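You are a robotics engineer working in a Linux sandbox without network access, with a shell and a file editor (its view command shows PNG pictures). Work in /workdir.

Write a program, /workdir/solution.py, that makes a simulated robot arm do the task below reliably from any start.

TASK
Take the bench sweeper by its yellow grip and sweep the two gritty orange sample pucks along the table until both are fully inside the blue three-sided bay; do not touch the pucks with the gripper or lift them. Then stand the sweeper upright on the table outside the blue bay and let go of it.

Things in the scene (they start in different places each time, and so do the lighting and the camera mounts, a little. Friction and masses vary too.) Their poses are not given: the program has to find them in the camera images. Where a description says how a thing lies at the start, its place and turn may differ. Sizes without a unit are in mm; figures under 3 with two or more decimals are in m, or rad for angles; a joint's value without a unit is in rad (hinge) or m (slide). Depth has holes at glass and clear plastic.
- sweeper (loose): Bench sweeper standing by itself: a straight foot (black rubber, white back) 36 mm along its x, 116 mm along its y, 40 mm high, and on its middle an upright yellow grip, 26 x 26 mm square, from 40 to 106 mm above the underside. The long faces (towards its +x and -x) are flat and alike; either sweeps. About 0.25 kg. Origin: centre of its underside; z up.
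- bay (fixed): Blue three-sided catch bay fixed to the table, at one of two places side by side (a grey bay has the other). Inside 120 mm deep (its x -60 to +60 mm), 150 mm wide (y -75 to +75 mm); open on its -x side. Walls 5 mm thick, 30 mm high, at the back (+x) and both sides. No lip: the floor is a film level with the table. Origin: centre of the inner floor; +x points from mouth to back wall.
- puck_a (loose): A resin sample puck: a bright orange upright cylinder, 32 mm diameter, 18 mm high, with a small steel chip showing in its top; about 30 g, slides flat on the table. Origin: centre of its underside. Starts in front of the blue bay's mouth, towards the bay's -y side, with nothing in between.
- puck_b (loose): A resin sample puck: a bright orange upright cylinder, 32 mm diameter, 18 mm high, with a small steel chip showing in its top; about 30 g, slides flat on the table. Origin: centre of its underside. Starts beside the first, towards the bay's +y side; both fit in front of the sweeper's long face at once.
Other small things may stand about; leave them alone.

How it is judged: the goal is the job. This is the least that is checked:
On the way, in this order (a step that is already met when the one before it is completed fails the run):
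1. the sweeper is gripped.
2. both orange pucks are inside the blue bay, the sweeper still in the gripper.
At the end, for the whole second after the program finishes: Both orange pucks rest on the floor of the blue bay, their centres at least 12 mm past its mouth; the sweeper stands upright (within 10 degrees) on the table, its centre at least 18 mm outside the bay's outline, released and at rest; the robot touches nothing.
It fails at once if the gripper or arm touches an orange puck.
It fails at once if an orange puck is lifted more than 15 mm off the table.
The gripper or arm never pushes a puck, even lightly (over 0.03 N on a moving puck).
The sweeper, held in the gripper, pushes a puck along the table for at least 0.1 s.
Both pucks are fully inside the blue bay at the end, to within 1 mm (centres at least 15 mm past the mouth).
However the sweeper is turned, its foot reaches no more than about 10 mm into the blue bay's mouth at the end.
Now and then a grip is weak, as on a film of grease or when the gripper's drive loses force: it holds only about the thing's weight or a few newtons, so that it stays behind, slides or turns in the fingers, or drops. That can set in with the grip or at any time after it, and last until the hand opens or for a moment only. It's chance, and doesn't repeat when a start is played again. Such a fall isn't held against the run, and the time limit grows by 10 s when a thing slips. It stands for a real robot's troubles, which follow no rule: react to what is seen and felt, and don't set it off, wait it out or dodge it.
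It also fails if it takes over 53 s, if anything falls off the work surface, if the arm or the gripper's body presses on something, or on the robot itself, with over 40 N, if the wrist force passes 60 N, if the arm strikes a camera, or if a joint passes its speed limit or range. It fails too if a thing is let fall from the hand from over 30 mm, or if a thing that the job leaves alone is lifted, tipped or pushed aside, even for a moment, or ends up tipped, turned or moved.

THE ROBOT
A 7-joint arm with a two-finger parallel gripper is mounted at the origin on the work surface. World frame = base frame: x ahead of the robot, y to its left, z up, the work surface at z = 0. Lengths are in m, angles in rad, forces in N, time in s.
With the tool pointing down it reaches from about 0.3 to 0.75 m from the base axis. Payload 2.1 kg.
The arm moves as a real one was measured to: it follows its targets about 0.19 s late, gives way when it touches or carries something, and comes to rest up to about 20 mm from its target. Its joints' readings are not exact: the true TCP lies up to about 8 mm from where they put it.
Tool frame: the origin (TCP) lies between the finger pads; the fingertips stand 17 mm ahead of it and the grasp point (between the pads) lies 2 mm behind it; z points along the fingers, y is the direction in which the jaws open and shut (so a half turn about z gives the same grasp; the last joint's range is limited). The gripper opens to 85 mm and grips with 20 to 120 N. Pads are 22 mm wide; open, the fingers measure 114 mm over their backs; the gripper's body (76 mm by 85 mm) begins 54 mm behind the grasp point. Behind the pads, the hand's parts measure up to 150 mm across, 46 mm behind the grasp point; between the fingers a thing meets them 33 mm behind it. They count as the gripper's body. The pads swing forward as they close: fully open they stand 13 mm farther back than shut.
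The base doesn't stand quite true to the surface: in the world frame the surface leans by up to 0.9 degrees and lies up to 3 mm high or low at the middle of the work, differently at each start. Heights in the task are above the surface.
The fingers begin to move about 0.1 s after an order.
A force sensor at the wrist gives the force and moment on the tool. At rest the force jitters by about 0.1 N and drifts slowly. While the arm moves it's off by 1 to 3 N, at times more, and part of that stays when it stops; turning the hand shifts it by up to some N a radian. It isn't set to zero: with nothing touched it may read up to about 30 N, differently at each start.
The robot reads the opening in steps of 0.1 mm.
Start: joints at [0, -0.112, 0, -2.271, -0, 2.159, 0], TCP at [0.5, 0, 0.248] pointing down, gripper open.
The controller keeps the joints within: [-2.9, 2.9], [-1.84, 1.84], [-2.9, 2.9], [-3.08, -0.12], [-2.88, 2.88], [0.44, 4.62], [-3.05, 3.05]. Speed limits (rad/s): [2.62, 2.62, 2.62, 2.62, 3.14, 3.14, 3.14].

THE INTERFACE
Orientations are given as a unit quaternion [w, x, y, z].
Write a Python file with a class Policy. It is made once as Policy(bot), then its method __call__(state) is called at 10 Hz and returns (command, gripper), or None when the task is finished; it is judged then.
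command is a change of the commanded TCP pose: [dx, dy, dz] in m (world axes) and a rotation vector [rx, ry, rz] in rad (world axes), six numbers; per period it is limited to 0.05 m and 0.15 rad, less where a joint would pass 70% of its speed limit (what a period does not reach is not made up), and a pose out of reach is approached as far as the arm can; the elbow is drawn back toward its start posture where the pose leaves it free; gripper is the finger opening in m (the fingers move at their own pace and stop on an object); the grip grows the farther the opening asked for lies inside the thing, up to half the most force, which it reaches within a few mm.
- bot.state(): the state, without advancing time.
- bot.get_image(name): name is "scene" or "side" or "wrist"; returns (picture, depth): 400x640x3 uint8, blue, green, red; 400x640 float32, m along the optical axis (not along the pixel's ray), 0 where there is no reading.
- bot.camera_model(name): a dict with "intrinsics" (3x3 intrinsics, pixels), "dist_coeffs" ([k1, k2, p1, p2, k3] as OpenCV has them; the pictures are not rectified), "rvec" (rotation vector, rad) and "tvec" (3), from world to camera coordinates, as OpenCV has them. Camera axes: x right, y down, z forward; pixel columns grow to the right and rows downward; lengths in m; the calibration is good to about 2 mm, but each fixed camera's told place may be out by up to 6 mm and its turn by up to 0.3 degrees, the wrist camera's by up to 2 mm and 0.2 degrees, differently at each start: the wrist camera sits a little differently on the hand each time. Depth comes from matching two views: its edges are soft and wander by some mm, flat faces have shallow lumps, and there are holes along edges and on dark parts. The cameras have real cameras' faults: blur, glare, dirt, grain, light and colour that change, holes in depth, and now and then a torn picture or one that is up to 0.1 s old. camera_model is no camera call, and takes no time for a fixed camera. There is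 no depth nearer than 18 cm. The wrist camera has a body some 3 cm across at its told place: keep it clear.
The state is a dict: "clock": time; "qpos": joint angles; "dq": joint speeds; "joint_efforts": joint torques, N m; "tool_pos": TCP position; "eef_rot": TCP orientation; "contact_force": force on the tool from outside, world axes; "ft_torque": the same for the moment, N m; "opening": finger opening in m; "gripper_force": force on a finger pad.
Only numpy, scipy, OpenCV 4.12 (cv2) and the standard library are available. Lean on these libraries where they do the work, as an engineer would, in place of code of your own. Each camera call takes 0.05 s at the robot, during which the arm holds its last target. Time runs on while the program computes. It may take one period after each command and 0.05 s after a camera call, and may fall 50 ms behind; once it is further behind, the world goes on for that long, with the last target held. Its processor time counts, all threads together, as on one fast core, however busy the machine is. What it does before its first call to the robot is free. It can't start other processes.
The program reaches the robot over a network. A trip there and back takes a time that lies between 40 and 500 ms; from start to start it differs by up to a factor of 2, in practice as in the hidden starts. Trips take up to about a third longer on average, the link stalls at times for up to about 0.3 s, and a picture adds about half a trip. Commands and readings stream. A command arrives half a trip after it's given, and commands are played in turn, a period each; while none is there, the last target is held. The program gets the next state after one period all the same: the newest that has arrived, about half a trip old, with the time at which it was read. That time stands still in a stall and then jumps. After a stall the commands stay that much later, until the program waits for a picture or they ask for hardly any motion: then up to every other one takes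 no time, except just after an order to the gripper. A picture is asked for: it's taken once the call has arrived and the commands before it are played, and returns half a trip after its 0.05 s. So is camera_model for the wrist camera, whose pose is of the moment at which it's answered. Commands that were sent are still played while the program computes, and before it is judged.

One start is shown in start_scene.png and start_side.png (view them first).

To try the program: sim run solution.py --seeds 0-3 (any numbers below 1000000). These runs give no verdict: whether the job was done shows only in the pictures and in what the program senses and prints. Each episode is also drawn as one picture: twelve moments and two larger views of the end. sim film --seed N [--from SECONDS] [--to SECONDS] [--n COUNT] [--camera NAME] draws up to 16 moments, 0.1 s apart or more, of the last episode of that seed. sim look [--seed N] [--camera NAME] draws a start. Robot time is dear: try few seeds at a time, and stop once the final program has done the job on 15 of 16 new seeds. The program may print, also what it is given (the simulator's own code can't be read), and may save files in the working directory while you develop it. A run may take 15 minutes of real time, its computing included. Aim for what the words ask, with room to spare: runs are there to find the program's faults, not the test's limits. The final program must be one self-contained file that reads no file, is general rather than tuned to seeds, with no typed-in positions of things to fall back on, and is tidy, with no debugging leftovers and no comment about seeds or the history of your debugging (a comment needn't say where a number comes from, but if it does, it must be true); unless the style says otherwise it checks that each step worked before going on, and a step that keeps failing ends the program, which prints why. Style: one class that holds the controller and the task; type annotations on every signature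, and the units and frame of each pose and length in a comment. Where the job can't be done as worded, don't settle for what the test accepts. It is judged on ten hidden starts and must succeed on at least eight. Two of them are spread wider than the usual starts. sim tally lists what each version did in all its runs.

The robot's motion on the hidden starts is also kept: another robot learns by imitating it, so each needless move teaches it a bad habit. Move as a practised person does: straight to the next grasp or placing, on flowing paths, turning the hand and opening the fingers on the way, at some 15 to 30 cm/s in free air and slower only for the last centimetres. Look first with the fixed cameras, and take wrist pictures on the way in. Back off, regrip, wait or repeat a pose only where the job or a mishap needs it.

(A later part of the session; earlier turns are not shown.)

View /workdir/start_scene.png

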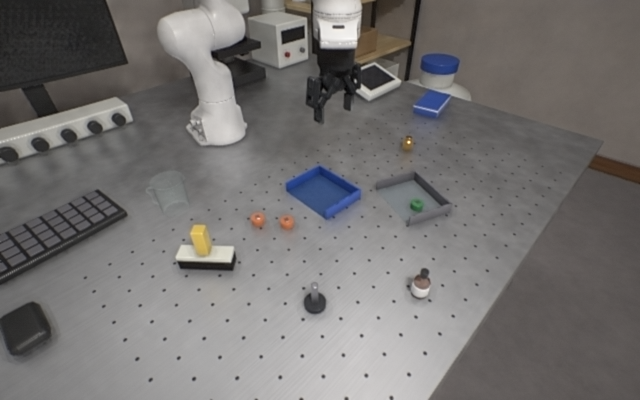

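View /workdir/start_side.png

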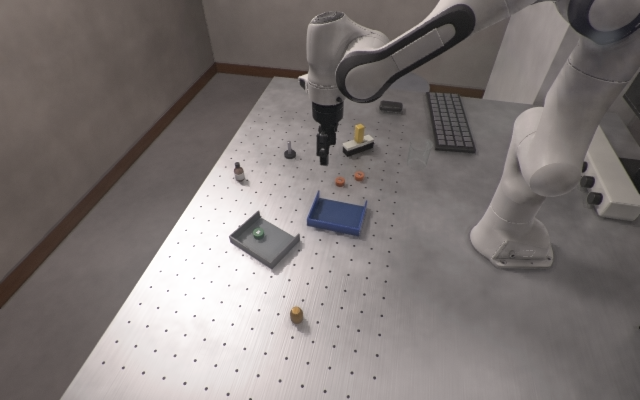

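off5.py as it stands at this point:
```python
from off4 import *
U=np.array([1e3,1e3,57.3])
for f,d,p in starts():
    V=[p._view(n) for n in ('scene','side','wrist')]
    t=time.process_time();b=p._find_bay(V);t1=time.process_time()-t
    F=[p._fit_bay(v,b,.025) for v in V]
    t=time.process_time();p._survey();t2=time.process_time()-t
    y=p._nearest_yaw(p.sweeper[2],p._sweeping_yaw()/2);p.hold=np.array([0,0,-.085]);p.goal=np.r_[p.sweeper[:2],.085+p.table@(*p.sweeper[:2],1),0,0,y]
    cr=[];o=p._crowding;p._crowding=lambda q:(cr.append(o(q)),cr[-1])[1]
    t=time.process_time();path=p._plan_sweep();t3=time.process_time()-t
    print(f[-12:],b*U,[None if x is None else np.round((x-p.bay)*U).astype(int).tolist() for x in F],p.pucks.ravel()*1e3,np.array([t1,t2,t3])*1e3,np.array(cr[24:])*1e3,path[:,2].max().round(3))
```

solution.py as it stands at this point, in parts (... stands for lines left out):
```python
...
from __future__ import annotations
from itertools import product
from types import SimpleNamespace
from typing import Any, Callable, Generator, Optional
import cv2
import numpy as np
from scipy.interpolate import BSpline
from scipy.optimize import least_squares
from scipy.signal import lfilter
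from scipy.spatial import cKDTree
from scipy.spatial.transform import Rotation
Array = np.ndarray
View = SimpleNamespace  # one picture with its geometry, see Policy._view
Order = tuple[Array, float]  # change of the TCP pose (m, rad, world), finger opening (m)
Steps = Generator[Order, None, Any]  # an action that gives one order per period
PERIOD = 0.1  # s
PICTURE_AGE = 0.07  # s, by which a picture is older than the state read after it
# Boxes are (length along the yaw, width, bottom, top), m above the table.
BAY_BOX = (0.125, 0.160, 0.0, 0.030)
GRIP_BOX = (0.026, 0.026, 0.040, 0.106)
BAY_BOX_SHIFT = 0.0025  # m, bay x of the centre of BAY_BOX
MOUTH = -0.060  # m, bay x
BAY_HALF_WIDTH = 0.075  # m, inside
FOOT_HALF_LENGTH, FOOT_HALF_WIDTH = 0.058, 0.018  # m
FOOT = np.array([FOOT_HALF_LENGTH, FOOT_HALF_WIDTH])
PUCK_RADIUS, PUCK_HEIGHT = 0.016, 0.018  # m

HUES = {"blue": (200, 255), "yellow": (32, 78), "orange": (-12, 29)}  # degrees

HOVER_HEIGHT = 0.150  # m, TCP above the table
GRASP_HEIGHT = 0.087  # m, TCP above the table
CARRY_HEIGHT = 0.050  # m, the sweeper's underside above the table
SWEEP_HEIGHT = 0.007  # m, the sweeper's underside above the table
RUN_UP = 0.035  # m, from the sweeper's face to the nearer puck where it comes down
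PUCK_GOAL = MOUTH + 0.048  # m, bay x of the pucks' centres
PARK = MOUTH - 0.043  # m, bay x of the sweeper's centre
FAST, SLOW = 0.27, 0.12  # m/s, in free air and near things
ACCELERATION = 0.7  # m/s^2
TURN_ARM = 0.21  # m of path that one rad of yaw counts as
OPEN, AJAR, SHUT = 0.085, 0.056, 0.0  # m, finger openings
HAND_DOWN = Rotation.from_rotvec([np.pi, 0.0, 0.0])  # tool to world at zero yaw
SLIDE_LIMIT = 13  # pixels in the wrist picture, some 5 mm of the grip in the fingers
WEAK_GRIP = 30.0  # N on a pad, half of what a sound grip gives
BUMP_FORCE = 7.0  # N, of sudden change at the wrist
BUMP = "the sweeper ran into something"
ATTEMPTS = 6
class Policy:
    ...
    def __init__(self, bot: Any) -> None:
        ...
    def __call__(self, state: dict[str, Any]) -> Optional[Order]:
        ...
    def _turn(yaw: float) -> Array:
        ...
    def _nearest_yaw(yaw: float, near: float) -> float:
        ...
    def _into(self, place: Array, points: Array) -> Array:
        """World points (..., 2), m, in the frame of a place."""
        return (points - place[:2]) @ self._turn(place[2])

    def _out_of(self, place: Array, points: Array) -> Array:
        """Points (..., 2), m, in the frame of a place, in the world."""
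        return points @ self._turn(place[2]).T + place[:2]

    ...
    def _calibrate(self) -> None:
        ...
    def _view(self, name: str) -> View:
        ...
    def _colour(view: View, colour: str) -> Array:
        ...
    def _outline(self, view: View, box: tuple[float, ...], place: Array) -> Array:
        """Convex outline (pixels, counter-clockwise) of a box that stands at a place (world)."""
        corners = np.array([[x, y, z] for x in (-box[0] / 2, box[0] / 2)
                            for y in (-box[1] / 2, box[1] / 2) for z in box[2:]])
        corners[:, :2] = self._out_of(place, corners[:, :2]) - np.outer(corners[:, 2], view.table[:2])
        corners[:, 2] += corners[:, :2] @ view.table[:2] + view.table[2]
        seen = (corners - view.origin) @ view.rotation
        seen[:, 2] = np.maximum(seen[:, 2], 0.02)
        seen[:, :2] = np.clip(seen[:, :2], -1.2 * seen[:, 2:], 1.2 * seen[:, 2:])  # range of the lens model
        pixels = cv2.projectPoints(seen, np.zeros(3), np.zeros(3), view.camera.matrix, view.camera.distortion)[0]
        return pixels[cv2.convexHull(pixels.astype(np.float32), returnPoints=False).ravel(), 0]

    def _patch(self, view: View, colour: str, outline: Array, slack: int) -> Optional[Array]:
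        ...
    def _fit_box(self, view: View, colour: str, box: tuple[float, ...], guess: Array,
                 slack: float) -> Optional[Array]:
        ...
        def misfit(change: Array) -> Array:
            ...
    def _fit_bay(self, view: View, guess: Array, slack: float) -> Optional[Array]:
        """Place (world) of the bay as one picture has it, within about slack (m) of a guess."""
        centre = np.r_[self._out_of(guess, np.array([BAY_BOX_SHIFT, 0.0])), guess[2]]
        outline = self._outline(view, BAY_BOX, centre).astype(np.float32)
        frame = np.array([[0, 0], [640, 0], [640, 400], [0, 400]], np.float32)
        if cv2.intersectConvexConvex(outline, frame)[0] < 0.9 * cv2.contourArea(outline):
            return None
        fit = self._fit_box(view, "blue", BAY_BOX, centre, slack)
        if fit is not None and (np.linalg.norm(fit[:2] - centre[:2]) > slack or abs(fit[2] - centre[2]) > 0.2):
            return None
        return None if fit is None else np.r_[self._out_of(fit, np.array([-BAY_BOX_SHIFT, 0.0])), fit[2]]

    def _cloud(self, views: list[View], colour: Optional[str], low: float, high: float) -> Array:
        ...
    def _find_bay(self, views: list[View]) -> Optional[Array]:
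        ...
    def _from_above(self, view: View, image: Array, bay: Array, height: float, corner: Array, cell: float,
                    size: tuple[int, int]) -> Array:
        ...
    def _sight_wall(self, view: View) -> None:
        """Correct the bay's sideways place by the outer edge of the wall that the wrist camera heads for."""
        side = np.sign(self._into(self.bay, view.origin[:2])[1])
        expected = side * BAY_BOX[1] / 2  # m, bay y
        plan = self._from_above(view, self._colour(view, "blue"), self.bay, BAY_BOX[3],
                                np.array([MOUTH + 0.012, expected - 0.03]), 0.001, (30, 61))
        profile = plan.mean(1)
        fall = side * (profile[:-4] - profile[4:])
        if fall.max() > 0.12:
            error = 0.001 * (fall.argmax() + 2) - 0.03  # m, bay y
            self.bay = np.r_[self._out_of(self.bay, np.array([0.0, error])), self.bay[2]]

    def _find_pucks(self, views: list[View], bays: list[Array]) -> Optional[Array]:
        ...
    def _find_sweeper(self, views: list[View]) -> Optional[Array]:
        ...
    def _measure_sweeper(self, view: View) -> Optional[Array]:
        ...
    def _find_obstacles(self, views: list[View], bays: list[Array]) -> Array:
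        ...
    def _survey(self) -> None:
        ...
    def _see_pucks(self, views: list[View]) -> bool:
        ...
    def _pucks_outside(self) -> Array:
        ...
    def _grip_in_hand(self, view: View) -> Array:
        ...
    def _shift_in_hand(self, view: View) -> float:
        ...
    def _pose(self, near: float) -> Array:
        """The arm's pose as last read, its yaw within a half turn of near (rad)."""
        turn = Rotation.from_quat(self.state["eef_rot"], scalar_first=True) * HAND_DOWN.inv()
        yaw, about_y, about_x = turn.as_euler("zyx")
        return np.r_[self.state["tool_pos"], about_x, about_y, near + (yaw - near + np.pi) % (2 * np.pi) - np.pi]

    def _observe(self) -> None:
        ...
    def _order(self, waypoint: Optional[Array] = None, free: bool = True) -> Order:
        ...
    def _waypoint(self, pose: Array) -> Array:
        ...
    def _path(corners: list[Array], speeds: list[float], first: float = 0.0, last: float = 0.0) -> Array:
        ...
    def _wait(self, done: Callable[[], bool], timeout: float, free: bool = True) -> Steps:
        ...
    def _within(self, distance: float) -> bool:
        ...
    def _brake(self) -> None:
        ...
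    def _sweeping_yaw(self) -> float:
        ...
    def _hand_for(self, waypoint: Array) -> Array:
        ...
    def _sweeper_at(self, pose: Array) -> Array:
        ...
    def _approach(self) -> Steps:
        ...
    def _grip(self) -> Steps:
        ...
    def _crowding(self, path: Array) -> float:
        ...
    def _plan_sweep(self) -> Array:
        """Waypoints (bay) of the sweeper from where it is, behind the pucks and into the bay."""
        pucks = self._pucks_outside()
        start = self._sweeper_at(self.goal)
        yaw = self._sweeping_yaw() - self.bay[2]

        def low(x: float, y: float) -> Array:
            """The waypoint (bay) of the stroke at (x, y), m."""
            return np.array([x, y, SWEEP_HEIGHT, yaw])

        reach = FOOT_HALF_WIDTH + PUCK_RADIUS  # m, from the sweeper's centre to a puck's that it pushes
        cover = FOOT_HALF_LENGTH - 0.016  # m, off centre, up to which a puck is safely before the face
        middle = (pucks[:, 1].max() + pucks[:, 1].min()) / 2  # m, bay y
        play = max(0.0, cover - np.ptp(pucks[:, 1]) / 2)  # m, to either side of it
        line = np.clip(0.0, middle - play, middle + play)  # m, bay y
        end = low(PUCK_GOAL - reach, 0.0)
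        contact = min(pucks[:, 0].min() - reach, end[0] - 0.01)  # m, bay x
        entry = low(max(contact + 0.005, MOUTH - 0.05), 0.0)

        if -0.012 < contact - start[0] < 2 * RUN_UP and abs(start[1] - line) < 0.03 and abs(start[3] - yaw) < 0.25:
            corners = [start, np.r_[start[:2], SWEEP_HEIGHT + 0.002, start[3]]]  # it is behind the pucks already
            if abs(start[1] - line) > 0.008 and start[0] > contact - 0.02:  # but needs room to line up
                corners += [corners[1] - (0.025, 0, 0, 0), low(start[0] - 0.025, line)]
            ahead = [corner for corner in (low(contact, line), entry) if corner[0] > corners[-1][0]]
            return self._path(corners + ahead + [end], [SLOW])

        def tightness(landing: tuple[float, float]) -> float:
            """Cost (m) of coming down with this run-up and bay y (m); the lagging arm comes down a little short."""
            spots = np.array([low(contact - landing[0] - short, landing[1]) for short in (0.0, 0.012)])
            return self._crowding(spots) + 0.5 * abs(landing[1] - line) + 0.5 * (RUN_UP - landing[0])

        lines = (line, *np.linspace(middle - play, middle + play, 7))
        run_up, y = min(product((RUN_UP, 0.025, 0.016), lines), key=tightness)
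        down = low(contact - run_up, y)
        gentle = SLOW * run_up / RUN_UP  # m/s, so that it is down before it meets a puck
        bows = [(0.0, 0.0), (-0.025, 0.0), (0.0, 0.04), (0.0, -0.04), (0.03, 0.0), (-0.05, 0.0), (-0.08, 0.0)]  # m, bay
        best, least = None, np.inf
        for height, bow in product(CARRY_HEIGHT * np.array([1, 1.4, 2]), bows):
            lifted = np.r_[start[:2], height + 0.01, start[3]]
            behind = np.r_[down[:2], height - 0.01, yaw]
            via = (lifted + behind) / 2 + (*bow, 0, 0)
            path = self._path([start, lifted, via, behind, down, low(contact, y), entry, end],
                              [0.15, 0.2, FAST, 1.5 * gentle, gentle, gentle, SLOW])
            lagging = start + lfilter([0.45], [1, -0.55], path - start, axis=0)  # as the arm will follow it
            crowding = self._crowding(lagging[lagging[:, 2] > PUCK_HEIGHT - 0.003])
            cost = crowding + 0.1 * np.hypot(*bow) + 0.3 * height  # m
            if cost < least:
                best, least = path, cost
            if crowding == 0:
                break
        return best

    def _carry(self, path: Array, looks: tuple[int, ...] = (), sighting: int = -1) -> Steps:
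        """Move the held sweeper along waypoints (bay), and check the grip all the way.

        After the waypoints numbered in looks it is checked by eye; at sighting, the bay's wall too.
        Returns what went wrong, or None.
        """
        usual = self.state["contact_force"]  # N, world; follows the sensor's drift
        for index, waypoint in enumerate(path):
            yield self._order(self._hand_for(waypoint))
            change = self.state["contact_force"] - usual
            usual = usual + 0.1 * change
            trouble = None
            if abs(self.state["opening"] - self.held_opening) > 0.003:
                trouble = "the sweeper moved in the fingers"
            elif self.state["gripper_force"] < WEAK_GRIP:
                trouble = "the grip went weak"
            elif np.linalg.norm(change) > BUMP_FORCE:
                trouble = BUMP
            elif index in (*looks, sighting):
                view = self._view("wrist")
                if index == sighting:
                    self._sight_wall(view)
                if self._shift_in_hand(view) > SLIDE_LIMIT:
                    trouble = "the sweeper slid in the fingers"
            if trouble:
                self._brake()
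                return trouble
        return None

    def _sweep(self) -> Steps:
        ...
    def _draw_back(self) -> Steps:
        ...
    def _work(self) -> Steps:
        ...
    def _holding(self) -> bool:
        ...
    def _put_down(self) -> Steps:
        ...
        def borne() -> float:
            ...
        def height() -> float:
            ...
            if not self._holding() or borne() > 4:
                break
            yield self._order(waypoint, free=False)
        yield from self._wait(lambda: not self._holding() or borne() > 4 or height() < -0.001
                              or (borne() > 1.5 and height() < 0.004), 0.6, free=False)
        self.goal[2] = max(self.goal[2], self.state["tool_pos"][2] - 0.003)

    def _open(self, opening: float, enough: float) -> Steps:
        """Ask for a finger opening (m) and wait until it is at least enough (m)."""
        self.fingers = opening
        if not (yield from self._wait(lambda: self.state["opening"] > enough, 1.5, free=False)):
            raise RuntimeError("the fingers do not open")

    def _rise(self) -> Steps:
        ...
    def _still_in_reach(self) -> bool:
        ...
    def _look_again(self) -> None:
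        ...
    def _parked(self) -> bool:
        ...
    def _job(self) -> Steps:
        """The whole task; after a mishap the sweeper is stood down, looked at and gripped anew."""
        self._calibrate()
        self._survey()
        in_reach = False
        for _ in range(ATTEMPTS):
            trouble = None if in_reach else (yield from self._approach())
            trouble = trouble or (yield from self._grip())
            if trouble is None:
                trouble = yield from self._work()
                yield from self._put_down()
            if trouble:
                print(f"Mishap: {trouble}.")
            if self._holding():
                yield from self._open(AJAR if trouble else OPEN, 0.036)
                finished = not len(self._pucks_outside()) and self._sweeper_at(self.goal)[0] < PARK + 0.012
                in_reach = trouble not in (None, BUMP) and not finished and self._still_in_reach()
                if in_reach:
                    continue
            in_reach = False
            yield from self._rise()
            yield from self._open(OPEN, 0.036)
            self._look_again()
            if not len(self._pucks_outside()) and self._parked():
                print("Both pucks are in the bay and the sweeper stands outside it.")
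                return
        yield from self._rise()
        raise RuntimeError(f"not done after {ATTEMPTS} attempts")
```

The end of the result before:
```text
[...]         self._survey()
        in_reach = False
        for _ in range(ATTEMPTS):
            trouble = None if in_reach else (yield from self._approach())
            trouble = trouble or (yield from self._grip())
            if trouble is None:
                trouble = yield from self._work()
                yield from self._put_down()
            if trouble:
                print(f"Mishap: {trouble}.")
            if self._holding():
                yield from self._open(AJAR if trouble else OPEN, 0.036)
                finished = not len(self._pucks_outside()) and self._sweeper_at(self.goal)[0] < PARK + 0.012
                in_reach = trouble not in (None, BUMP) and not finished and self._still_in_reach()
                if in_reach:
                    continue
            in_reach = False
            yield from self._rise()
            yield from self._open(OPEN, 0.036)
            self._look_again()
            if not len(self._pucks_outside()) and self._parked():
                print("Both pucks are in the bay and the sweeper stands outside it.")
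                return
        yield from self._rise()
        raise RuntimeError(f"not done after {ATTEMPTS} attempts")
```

```bash
cd /workdir; python3 off5.py | sed 's/.*\] \[/[/' > before.txt; python3 - <<'E'
s=open('solution.py').read()
def rep(a,b):
    global s
    assert s.count(a)==1,a
    s=s.replace(a,b)
i=s.index("        down = low(contact - run_up, y)");j=s.index("    def _carry(")
s=s[:i]+'''        stroke = [low(contact - run_up, y), low(contact, y), entry, end]
        return self._plan_carry(start, stroke, SLOW * run_up / RUN_UP)

    def _plan_carry(self, start: Array, stroke: list[Array], gentle: float) -> Array:
        """Waypoints (bay) of the plainest arc with room enough from a start into a stroke's corners (bay).

        gentle: m/s in the run-up, so that the sweeper is down before it meets a puck.
        """
        bows = [(0, 0), (-0.025, 0), (0, 0.04), (0, -0.04), (0.03, 0), (-0.05, 0), (-0.08, 0)]  # m, bay
        speeds = [0.15, 0.2, FAST, 1.5 * gentle, gentle, gentle, SLOW]  # m/s
        best, least = None, np.inf
        for height, bow in product(CARRY_HEIGHT * np.array([1, 1.4, 2]), bows):
            lifted = np.r_[start[:2], height + 0.01, start[3]]
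            behind = np.r_[stroke[0][:2], height - 0.01, stroke[0][3]]
            via = (lifted + behind) / 2 + (*bow, 0, 0)
            path = self._path([start, lifted, via, behind, *stroke], speeds)
            lagging = start + lfilter([0.45], [1, -0.55], path - start, axis=0)  # as the arm will follow it
            crowding = self._crowding(lagging[lagging[:, 2] > PUCK_HEIGHT - 0.003])
            cost = crowding + 0.1 * np.hypot(*bow) + 0.3 * height  # m
            if cost < least:
                best, least = path, cost
            if crowding == 0:
                break
        return best

'''+s[j:]
rep('''opening: float, enough: float) -> Steps:
        """Ask for a finger opening (m) and wait until it is at least enough (m)."""''','''opening: float) -> Steps:
        """Ask for a finger opening (m) and wait until the pads are clear of the grip."""''')
rep('["opening"] > enough','["opening"] > GRIP_BOX[1] + 0.01')
rep("else OPEN, 0.036)","else OPEN)");rep("(OPEN, 0.036)","(OPEN)")
rep("""        if fit is not None and (np.linalg.norm(fit[:2] - centre[:2]) > slack or abs(fit[2] - centre[2]) > 0.2):
            return None
        return None if fit is None else np.r_""","""        if fit is None or np.linalg.norm(fit[:2] - centre[:2]) > slack or abs(fit[2] - centre[2]) > 0.2:
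            return None
        return np.r_""")
rep("FOOT_HALF_WIDTH])\nPUCK","FOOT_HALF_WIDTH])  # m, along and across the sweeper's yaw\nPUCK")
rep("(pixels, counter-clockwise)","(pixels)")
rep("""The arm's pose as last read,""","""The arm's pose (world) as last read,""")
rep('''"""World points (..., 2), m, in the frame of a place."""''','''"""Points (..., 2), m, from the frame in which a place is given into the place's own."""''')
rep('''"""Points (..., 2), m, in the frame of a place, in the world."""''','''"""Points (..., 2), m, from a place's own frame into the one in which it is given."""''')
rep("the wall that the wrist camera heads for","the side wall on the wrist camera's side")
open('solution.py','w').write(s)
E
awk 'length>120{print FNR}' solution.py; python3 off5.py | sed 's/.*\] \[/[/' | diff - before.txt && echo same; sim run solution.py --seeds 100-107
```

```text
same
seed 100: ran (11.84 s, 0.12 s of it while the program computed)
  peaks (forces smoothed over 0.04 s; joint_speed as a share of its limit): {'wrist_N': 4.12, 'joint_speed': 0.35}
  printed:
    Both pucks are in the bay and the sweeper stands outside it.
seed 101: ran (13.25 s, 0.12 s of it while the program computed)
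  peaks (forces smoothed over 0.04 s; joint_speed as a share of its limit): {'wrist_N': 5.47, 'joint_speed': 0.39}
  printed:
    Both pucks are in the bay and the sweeper stands outside it.
seed 102: ran (12.58 s, 0.11 s of it while the program computed)
  peaks (forces smoothed over 0.04 s; joint_speed as a share of its limit): {'wrist_N': 6.48, 'joint_speed': 0.18}
  printed:
    Both pucks are in the bay and the sweeper stands outside it.
seed 103: ran (11.36 s, 0.12 s of it while the program computed)
  peaks (forces smoothed over 0.04 s; joint_speed as a share of its limit): {'wrist_N': 6.53, 'joint_speed': 0.33}
  printed:
    Both pucks are in the bay and the sweeper stands outside it.
seed 104: ran (11.39 s, 0.13 s of it while the program computed)
  peaks (forces smoothed over 0.04 s; joint_speed as a share of its limit): {'wrist_N': 5.2, 'joint_speed': 0.18}
  printed:
    Both pucks are in the bay and the sweeper stands outside it.
seed 105: ran (12.26 s, 0.12 s of it while the program computed)
  peaks (forces smoothed over 0.04 s; joint_speed as a share of its limit): {'wrist_N': 3.89, 'joint_speed': 0.39}
  printed:
    Both pucks are in the bay and the sweeper stands outside it.
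seed 106: ran (11.27 s, 0.12 s of it while the program computed)
  peaks (forces smoothed over 0.04 s; joint_speed as a share of its limit): {'wrist_N': 3.89, 'joint_speed': 0.2}
  printed:
    Both pucks are in the bay and the sweeper stands outside it.
seed 107: ran (12.37 s, 0.13 s of it while the program computed)
  peaks (forces smoothed over 0.04 s; joint_speed as a share of its limit): {'wrist_N': 4.03, 'joint_speed': 0.19}
  printed:
    Both pucks are in the bay and the sweeper stands outside it.
seed 100 drawn, picture: /workdir/pics/film_46_100.png
seed 101 drawn, picture: /workdir/pics/film_46_101.png
seed 102 drawn, picture: /workdir/pics/film_46_102.png
seed 103 drawn, picture: /workdir/pics/film_46_103.png
seed 104 drawn, picture: /workdir/pics/film_46_104.png
seed 105 drawn, picture: /workdir/pics/film_46_105.png
seed 106 drawn, picture: /workdir/pics/film_46_106.png
seed 107 drawn, picture: /workdir/pics/film_46_107.png
8 run
```

```bash
cd /workdir; sim run solution.py --seeds 108-115 | grep -v drawn; python3 - <<'E'
import cv2,glob,numpy as np
T=[cv2.putText(cv2.resize(cv2.imread(glob.glob(f'pics/film_*_{s}.png')[0])[675:],(900,338),interpolation=cv2.INTER_AREA),str(s),(5,50),0,1,(0,255,0),2) for s in range(100,116)]
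for k,n in ((0,'m.png'),(8,'m2.png')): cv2.imwrite(n,np.vstack([np.hstack(T[i:i+2]) for i in range(k,k+8,2)]))
E
```

View /workdir/m.png

View /workdir/m2.png

```text
seed 108: ran (14.48 s, 0.12 s of it while the program computed)
  peaks (forces smoothed over 0.04 s; joint_speed as a share of its limit): {'wrist_N': 8.47, 'joint_speed': 0.25}
  printed:
    Mishap: the grip went weak.
    Both pucks are in the bay and the sweeper stands outside it.
seed 109: ran (12.21 s, 0.12 s of it while the program computed)
  peaks (forces smoothed over 0.04 s; joint_speed as a share of its limit): {'wrist_N': 7.07, 'joint_speed': 0.2}
  printed:
    Both pucks are in the bay and the sweeper stands outside it.
seed 110: ran (11.32 s, 0.13 s of it while the program computed)
  peaks (forces smoothed over 0.04 s; joint_speed as a share of its limit): {'wrist_N': 15.19, 'joint_speed': 0.39}
  printed:
    Both pucks are in the bay and the sweeper stands outside it.
seed 111: ran (12.13 s, 0.12 s of it while the program computed)
  peaks (forces smoothed over 0.04 s; joint_speed as a share of its limit): {'wrist_N': 7.69, 'joint_speed': 0.26}
  printed:
    Both pucks are in the bay and the sweeper stands outside it.
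seed 112: ran (12.04 s, 0.12 s of it while the program computed)
  peaks (forces smoothed over 0.04 s; joint_speed as a share of its limit): {'wrist_N': 4.01, 'joint_speed': 0.32}
  printed:
    Both pucks are in the bay and the sweeper stands outside it.
seed 113: ran (11.15 s, 0.13 s of it while the program computed)
  peaks (forces smoothed over 0.04 s; joint_speed as a share of its limit): {'wrist_N': 6.15, 'joint_speed': 0.4}
  printed:
    Both pucks are in the bay and the sweeper stands outside it.
seed 114: ran (11.95 s, 0.12 s of it while the program computed)
  peaks (forces smoothed over 0.04 s; joint_speed as a share of its limit): {'wrist_N': 4.01, 'joint_speed': 0.2}
  printed:
    Both pucks are in the bay and the sweeper stands outside it.
seed 115: ran (11.78 s, 0.12 s of it while the program computed)
  peaks (forces smoothed over 0.04 s; joint_speed as a share of its limit): {'wrist_N': 13.94, 'joint_speed': 0.38}
  printed:
    Both pucks are in the bay and the sweeper stands outside it.
8 run
```

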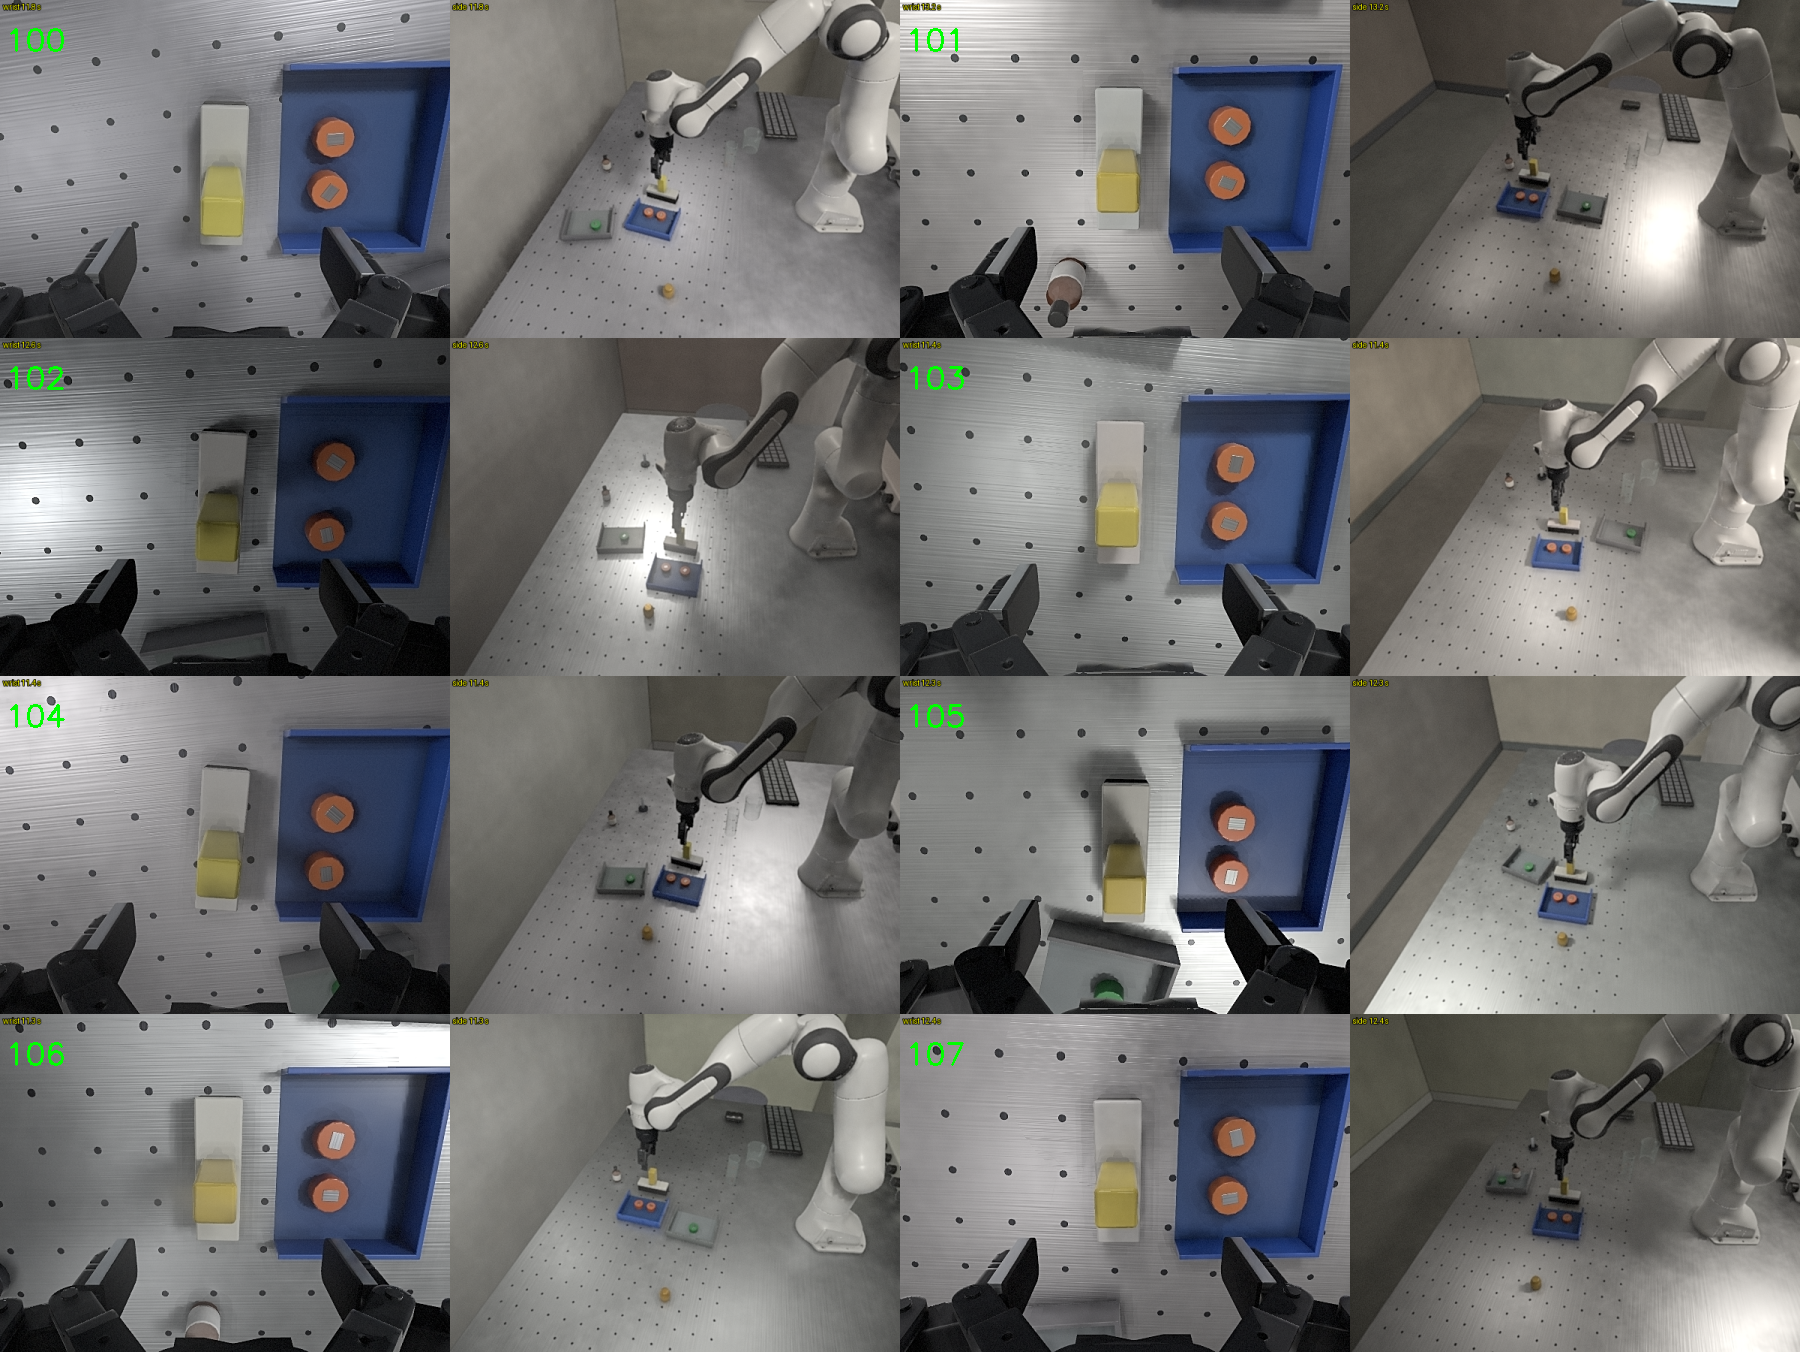

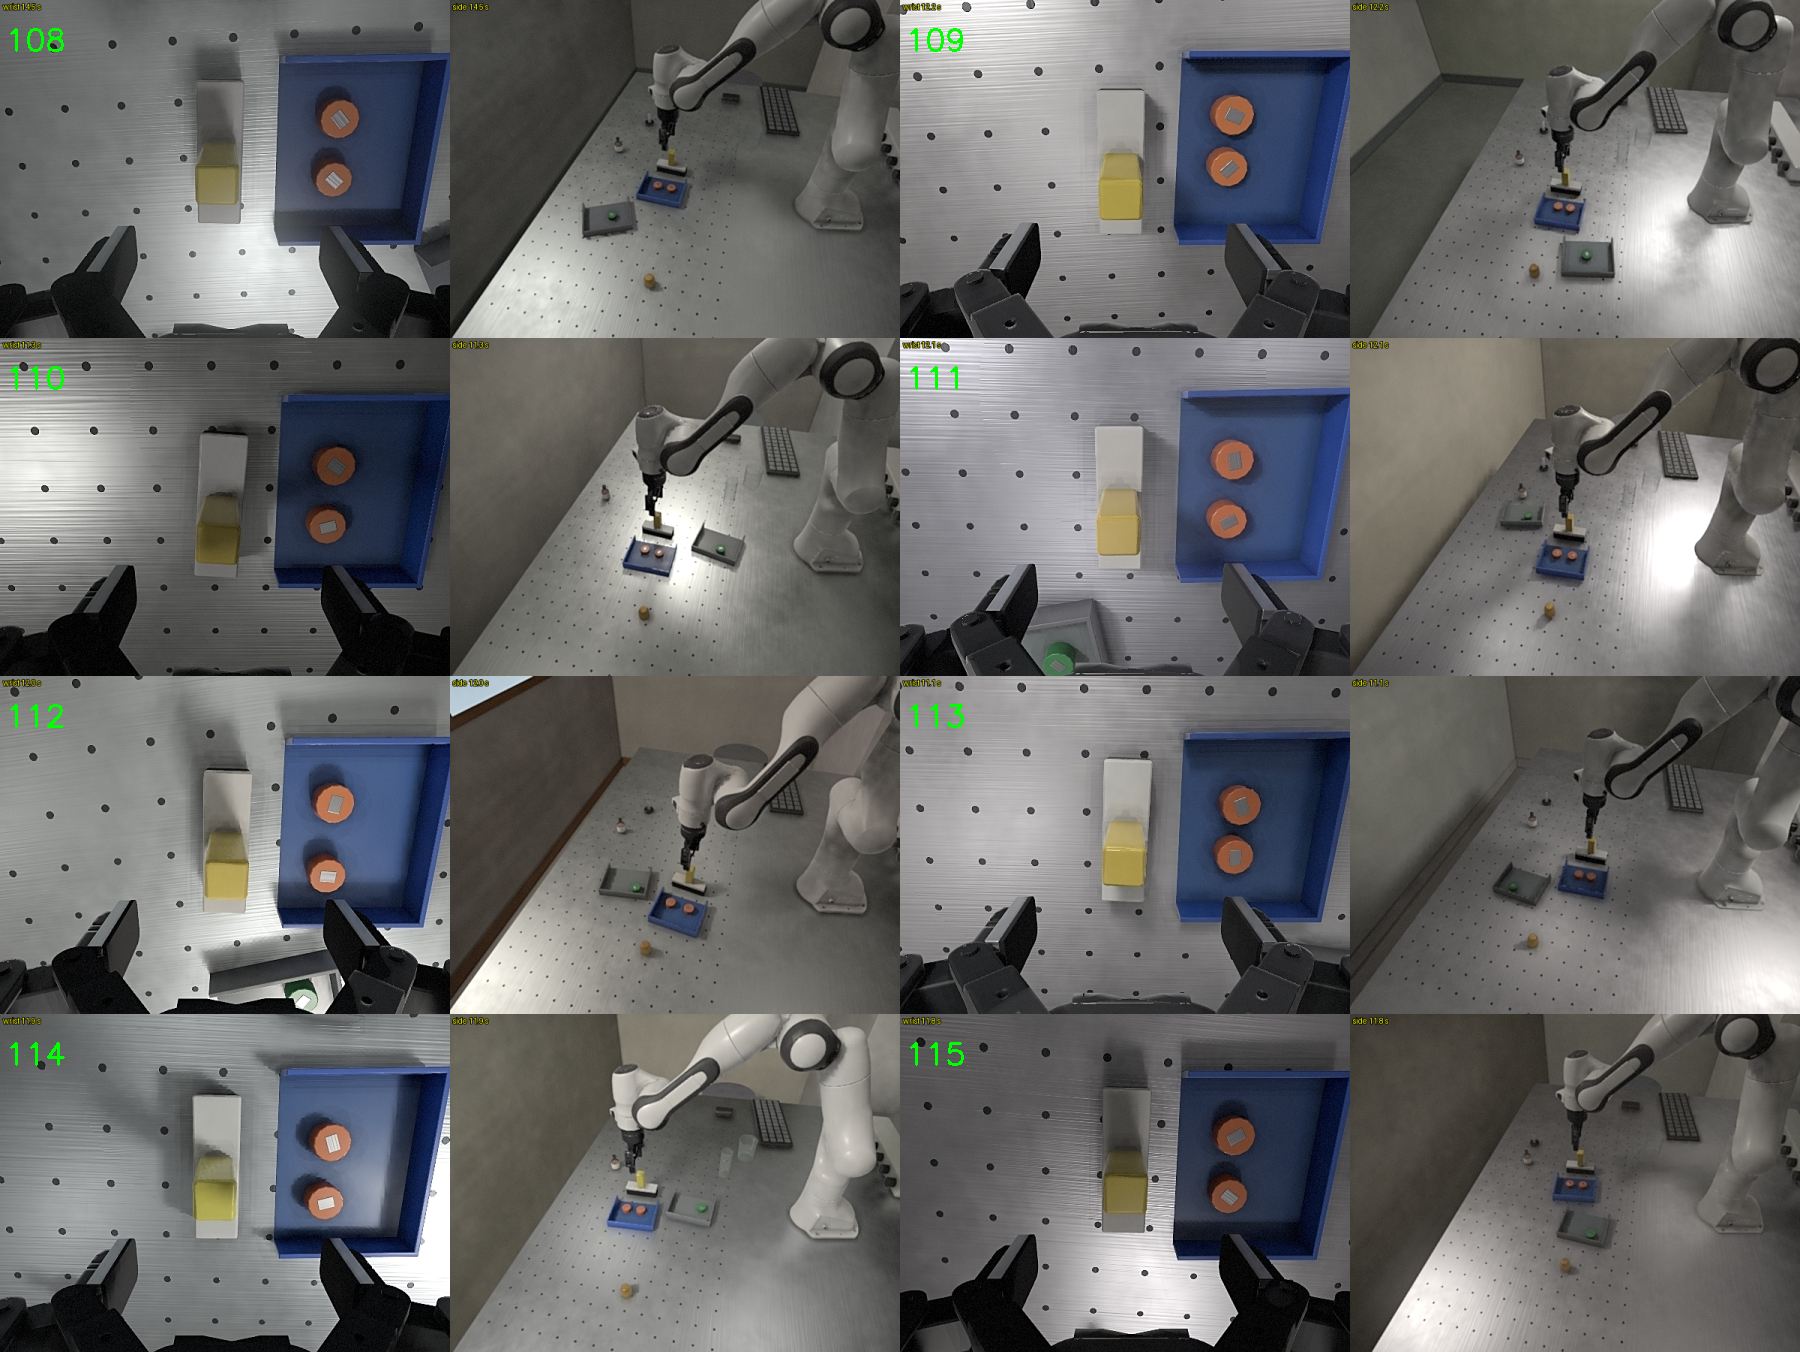

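```bash
cd /workdir; a=$(sim film --seed 101 --from 4 --to 11 --n 12 --camera scene | sed 's/.*: //'); b=$(sim film --seed 108 --from 3 --to 13 --n 12 --camera wrist | sed 's/.*: //'); python3 -c "
import cv2,numpy as np
cv2.imwrite('pics/check.png',np.vstack([cv2.imread('$a'),cv2.imread('$b')]))"; sim tally | tail -30; mkdir -p devtools; mv dev*.py off*.py inj.py lg.py viz.py col.py dyn.py probe.py before.txt devtools/; rm -rf data old m*.png __pycache__; ls
```

View /workdir/pics/check.png

```text
versions 1-6: 25 runs
version 7, dev_weak.py: 1 runs, on seeds 12; peak wrist force 11 N, highest fall 0 mm, largest shift of a thing to be left alone 0 mm
version 8, dev_weakbay.py: 1 runs, on seeds 13; peak wrist force 5 N, highest fall 0 mm, largest shift of a thing to be left alone 0 mm
version 9, dev_weakcarry.py: 1 runs, on seeds 14; peak wrist force 12 N, highest fall 0 mm, largest shift of a thing to be left alone 0 mm
version 10, dev_bay.py: 1 runs, on seeds 15; peak wrist force 0 N, highest fall 0 mm, largest shift of a thing to be left alone 0 mm
version 11, dev.py: 2 runs, on seeds 12,15; peak wrist force 3 N, highest fall 0 mm, largest shift of a thing to be left alone 0 mm
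version 12, dev_bay.py: 1 runs, on seeds 16; peak wrist force 3 N, highest fall 0 mm, largest shift of a thing to be left alone 0 mm
version 13, dev_weakcarry.py: 1 runs, on seeds 17; peak wrist force 4 N, highest fall 0 mm, largest shift of a thing to be left alone 0 mm
version 14, dev.py: 1 runs, on seeds 15; peak wrist force 1 N, highest fall 0 mm, largest shift of a thing to be left alone 0 mm
version 15, dev.py: 2 runs, on seeds 12,15; peak wrist force 11 N, highest fall 0 mm, largest shift of a thing to be left alone 0 mm
version 16, dev_bay.py: 1 runs, on seeds 16; peak wrist force 10 N, highest fall 0 mm, largest shift of a thing to be left alone 0 mm
version 17, dev_weakcarry.py: 1 runs, on seeds 17; peak wrist force 12 N, highest fall 0 mm, largest shift of a thing to be left alone 0 mm
version 18, solution.py as it stands: 16 runs, on seeds 100-115; peak wrist force 15 N, highest fall 0 mm, largest shift of a thing to be left alone 0 mm
devtools
pics
solution.py
start_scene.png
start_side.png
```

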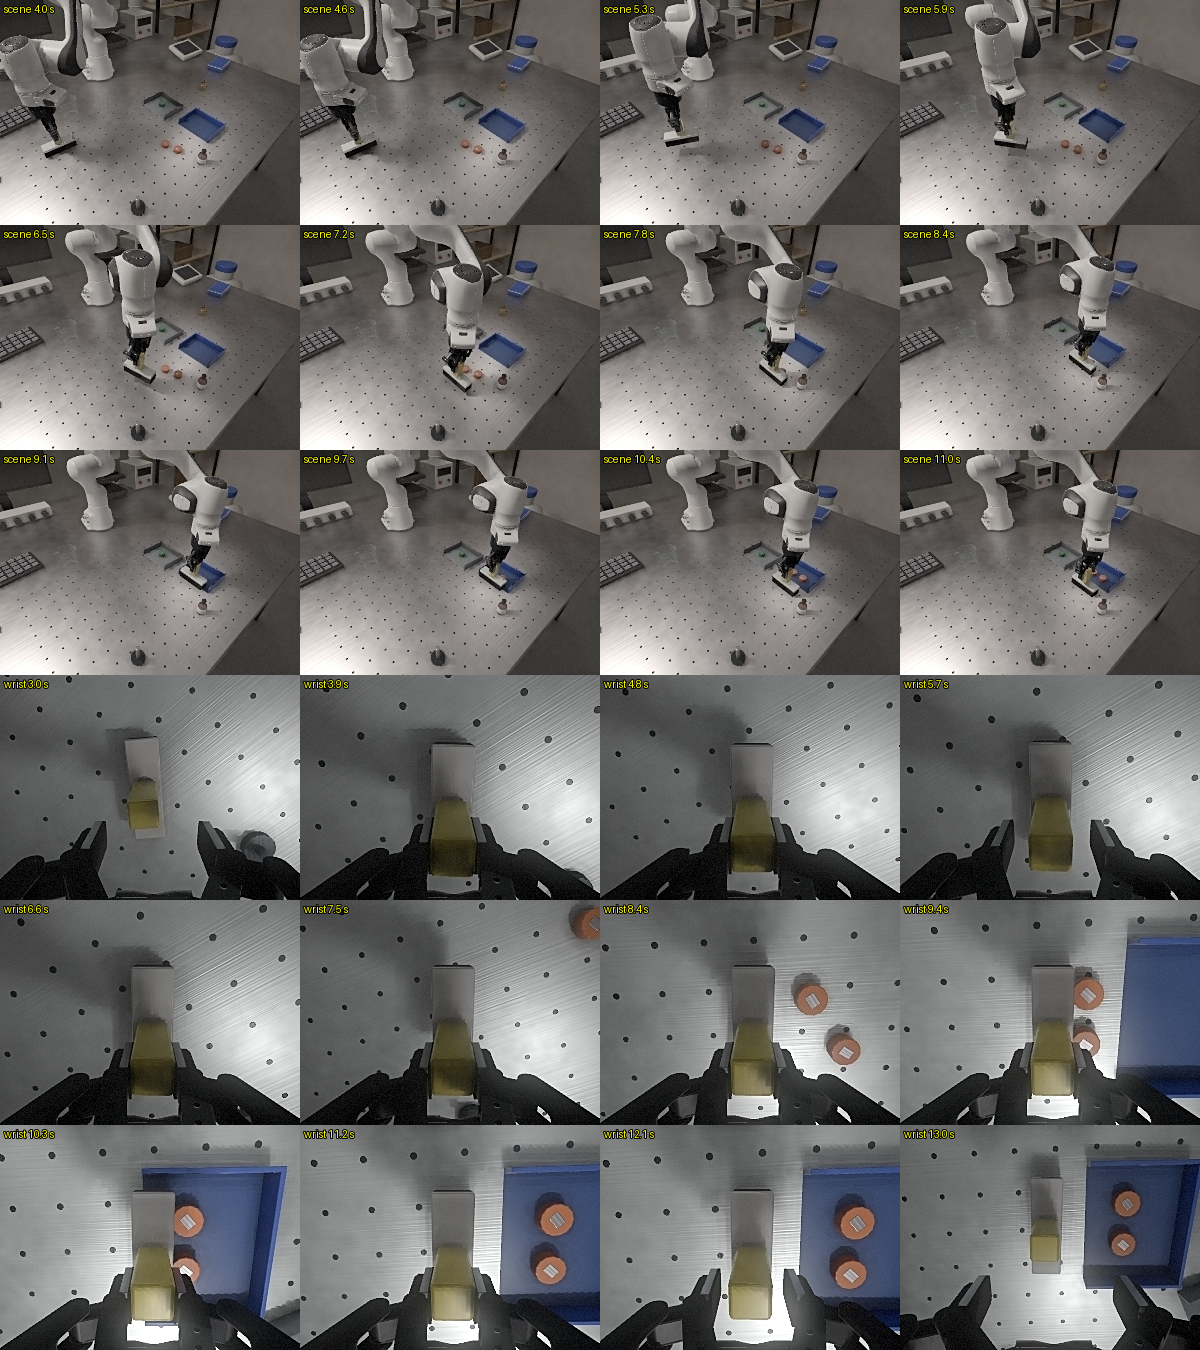

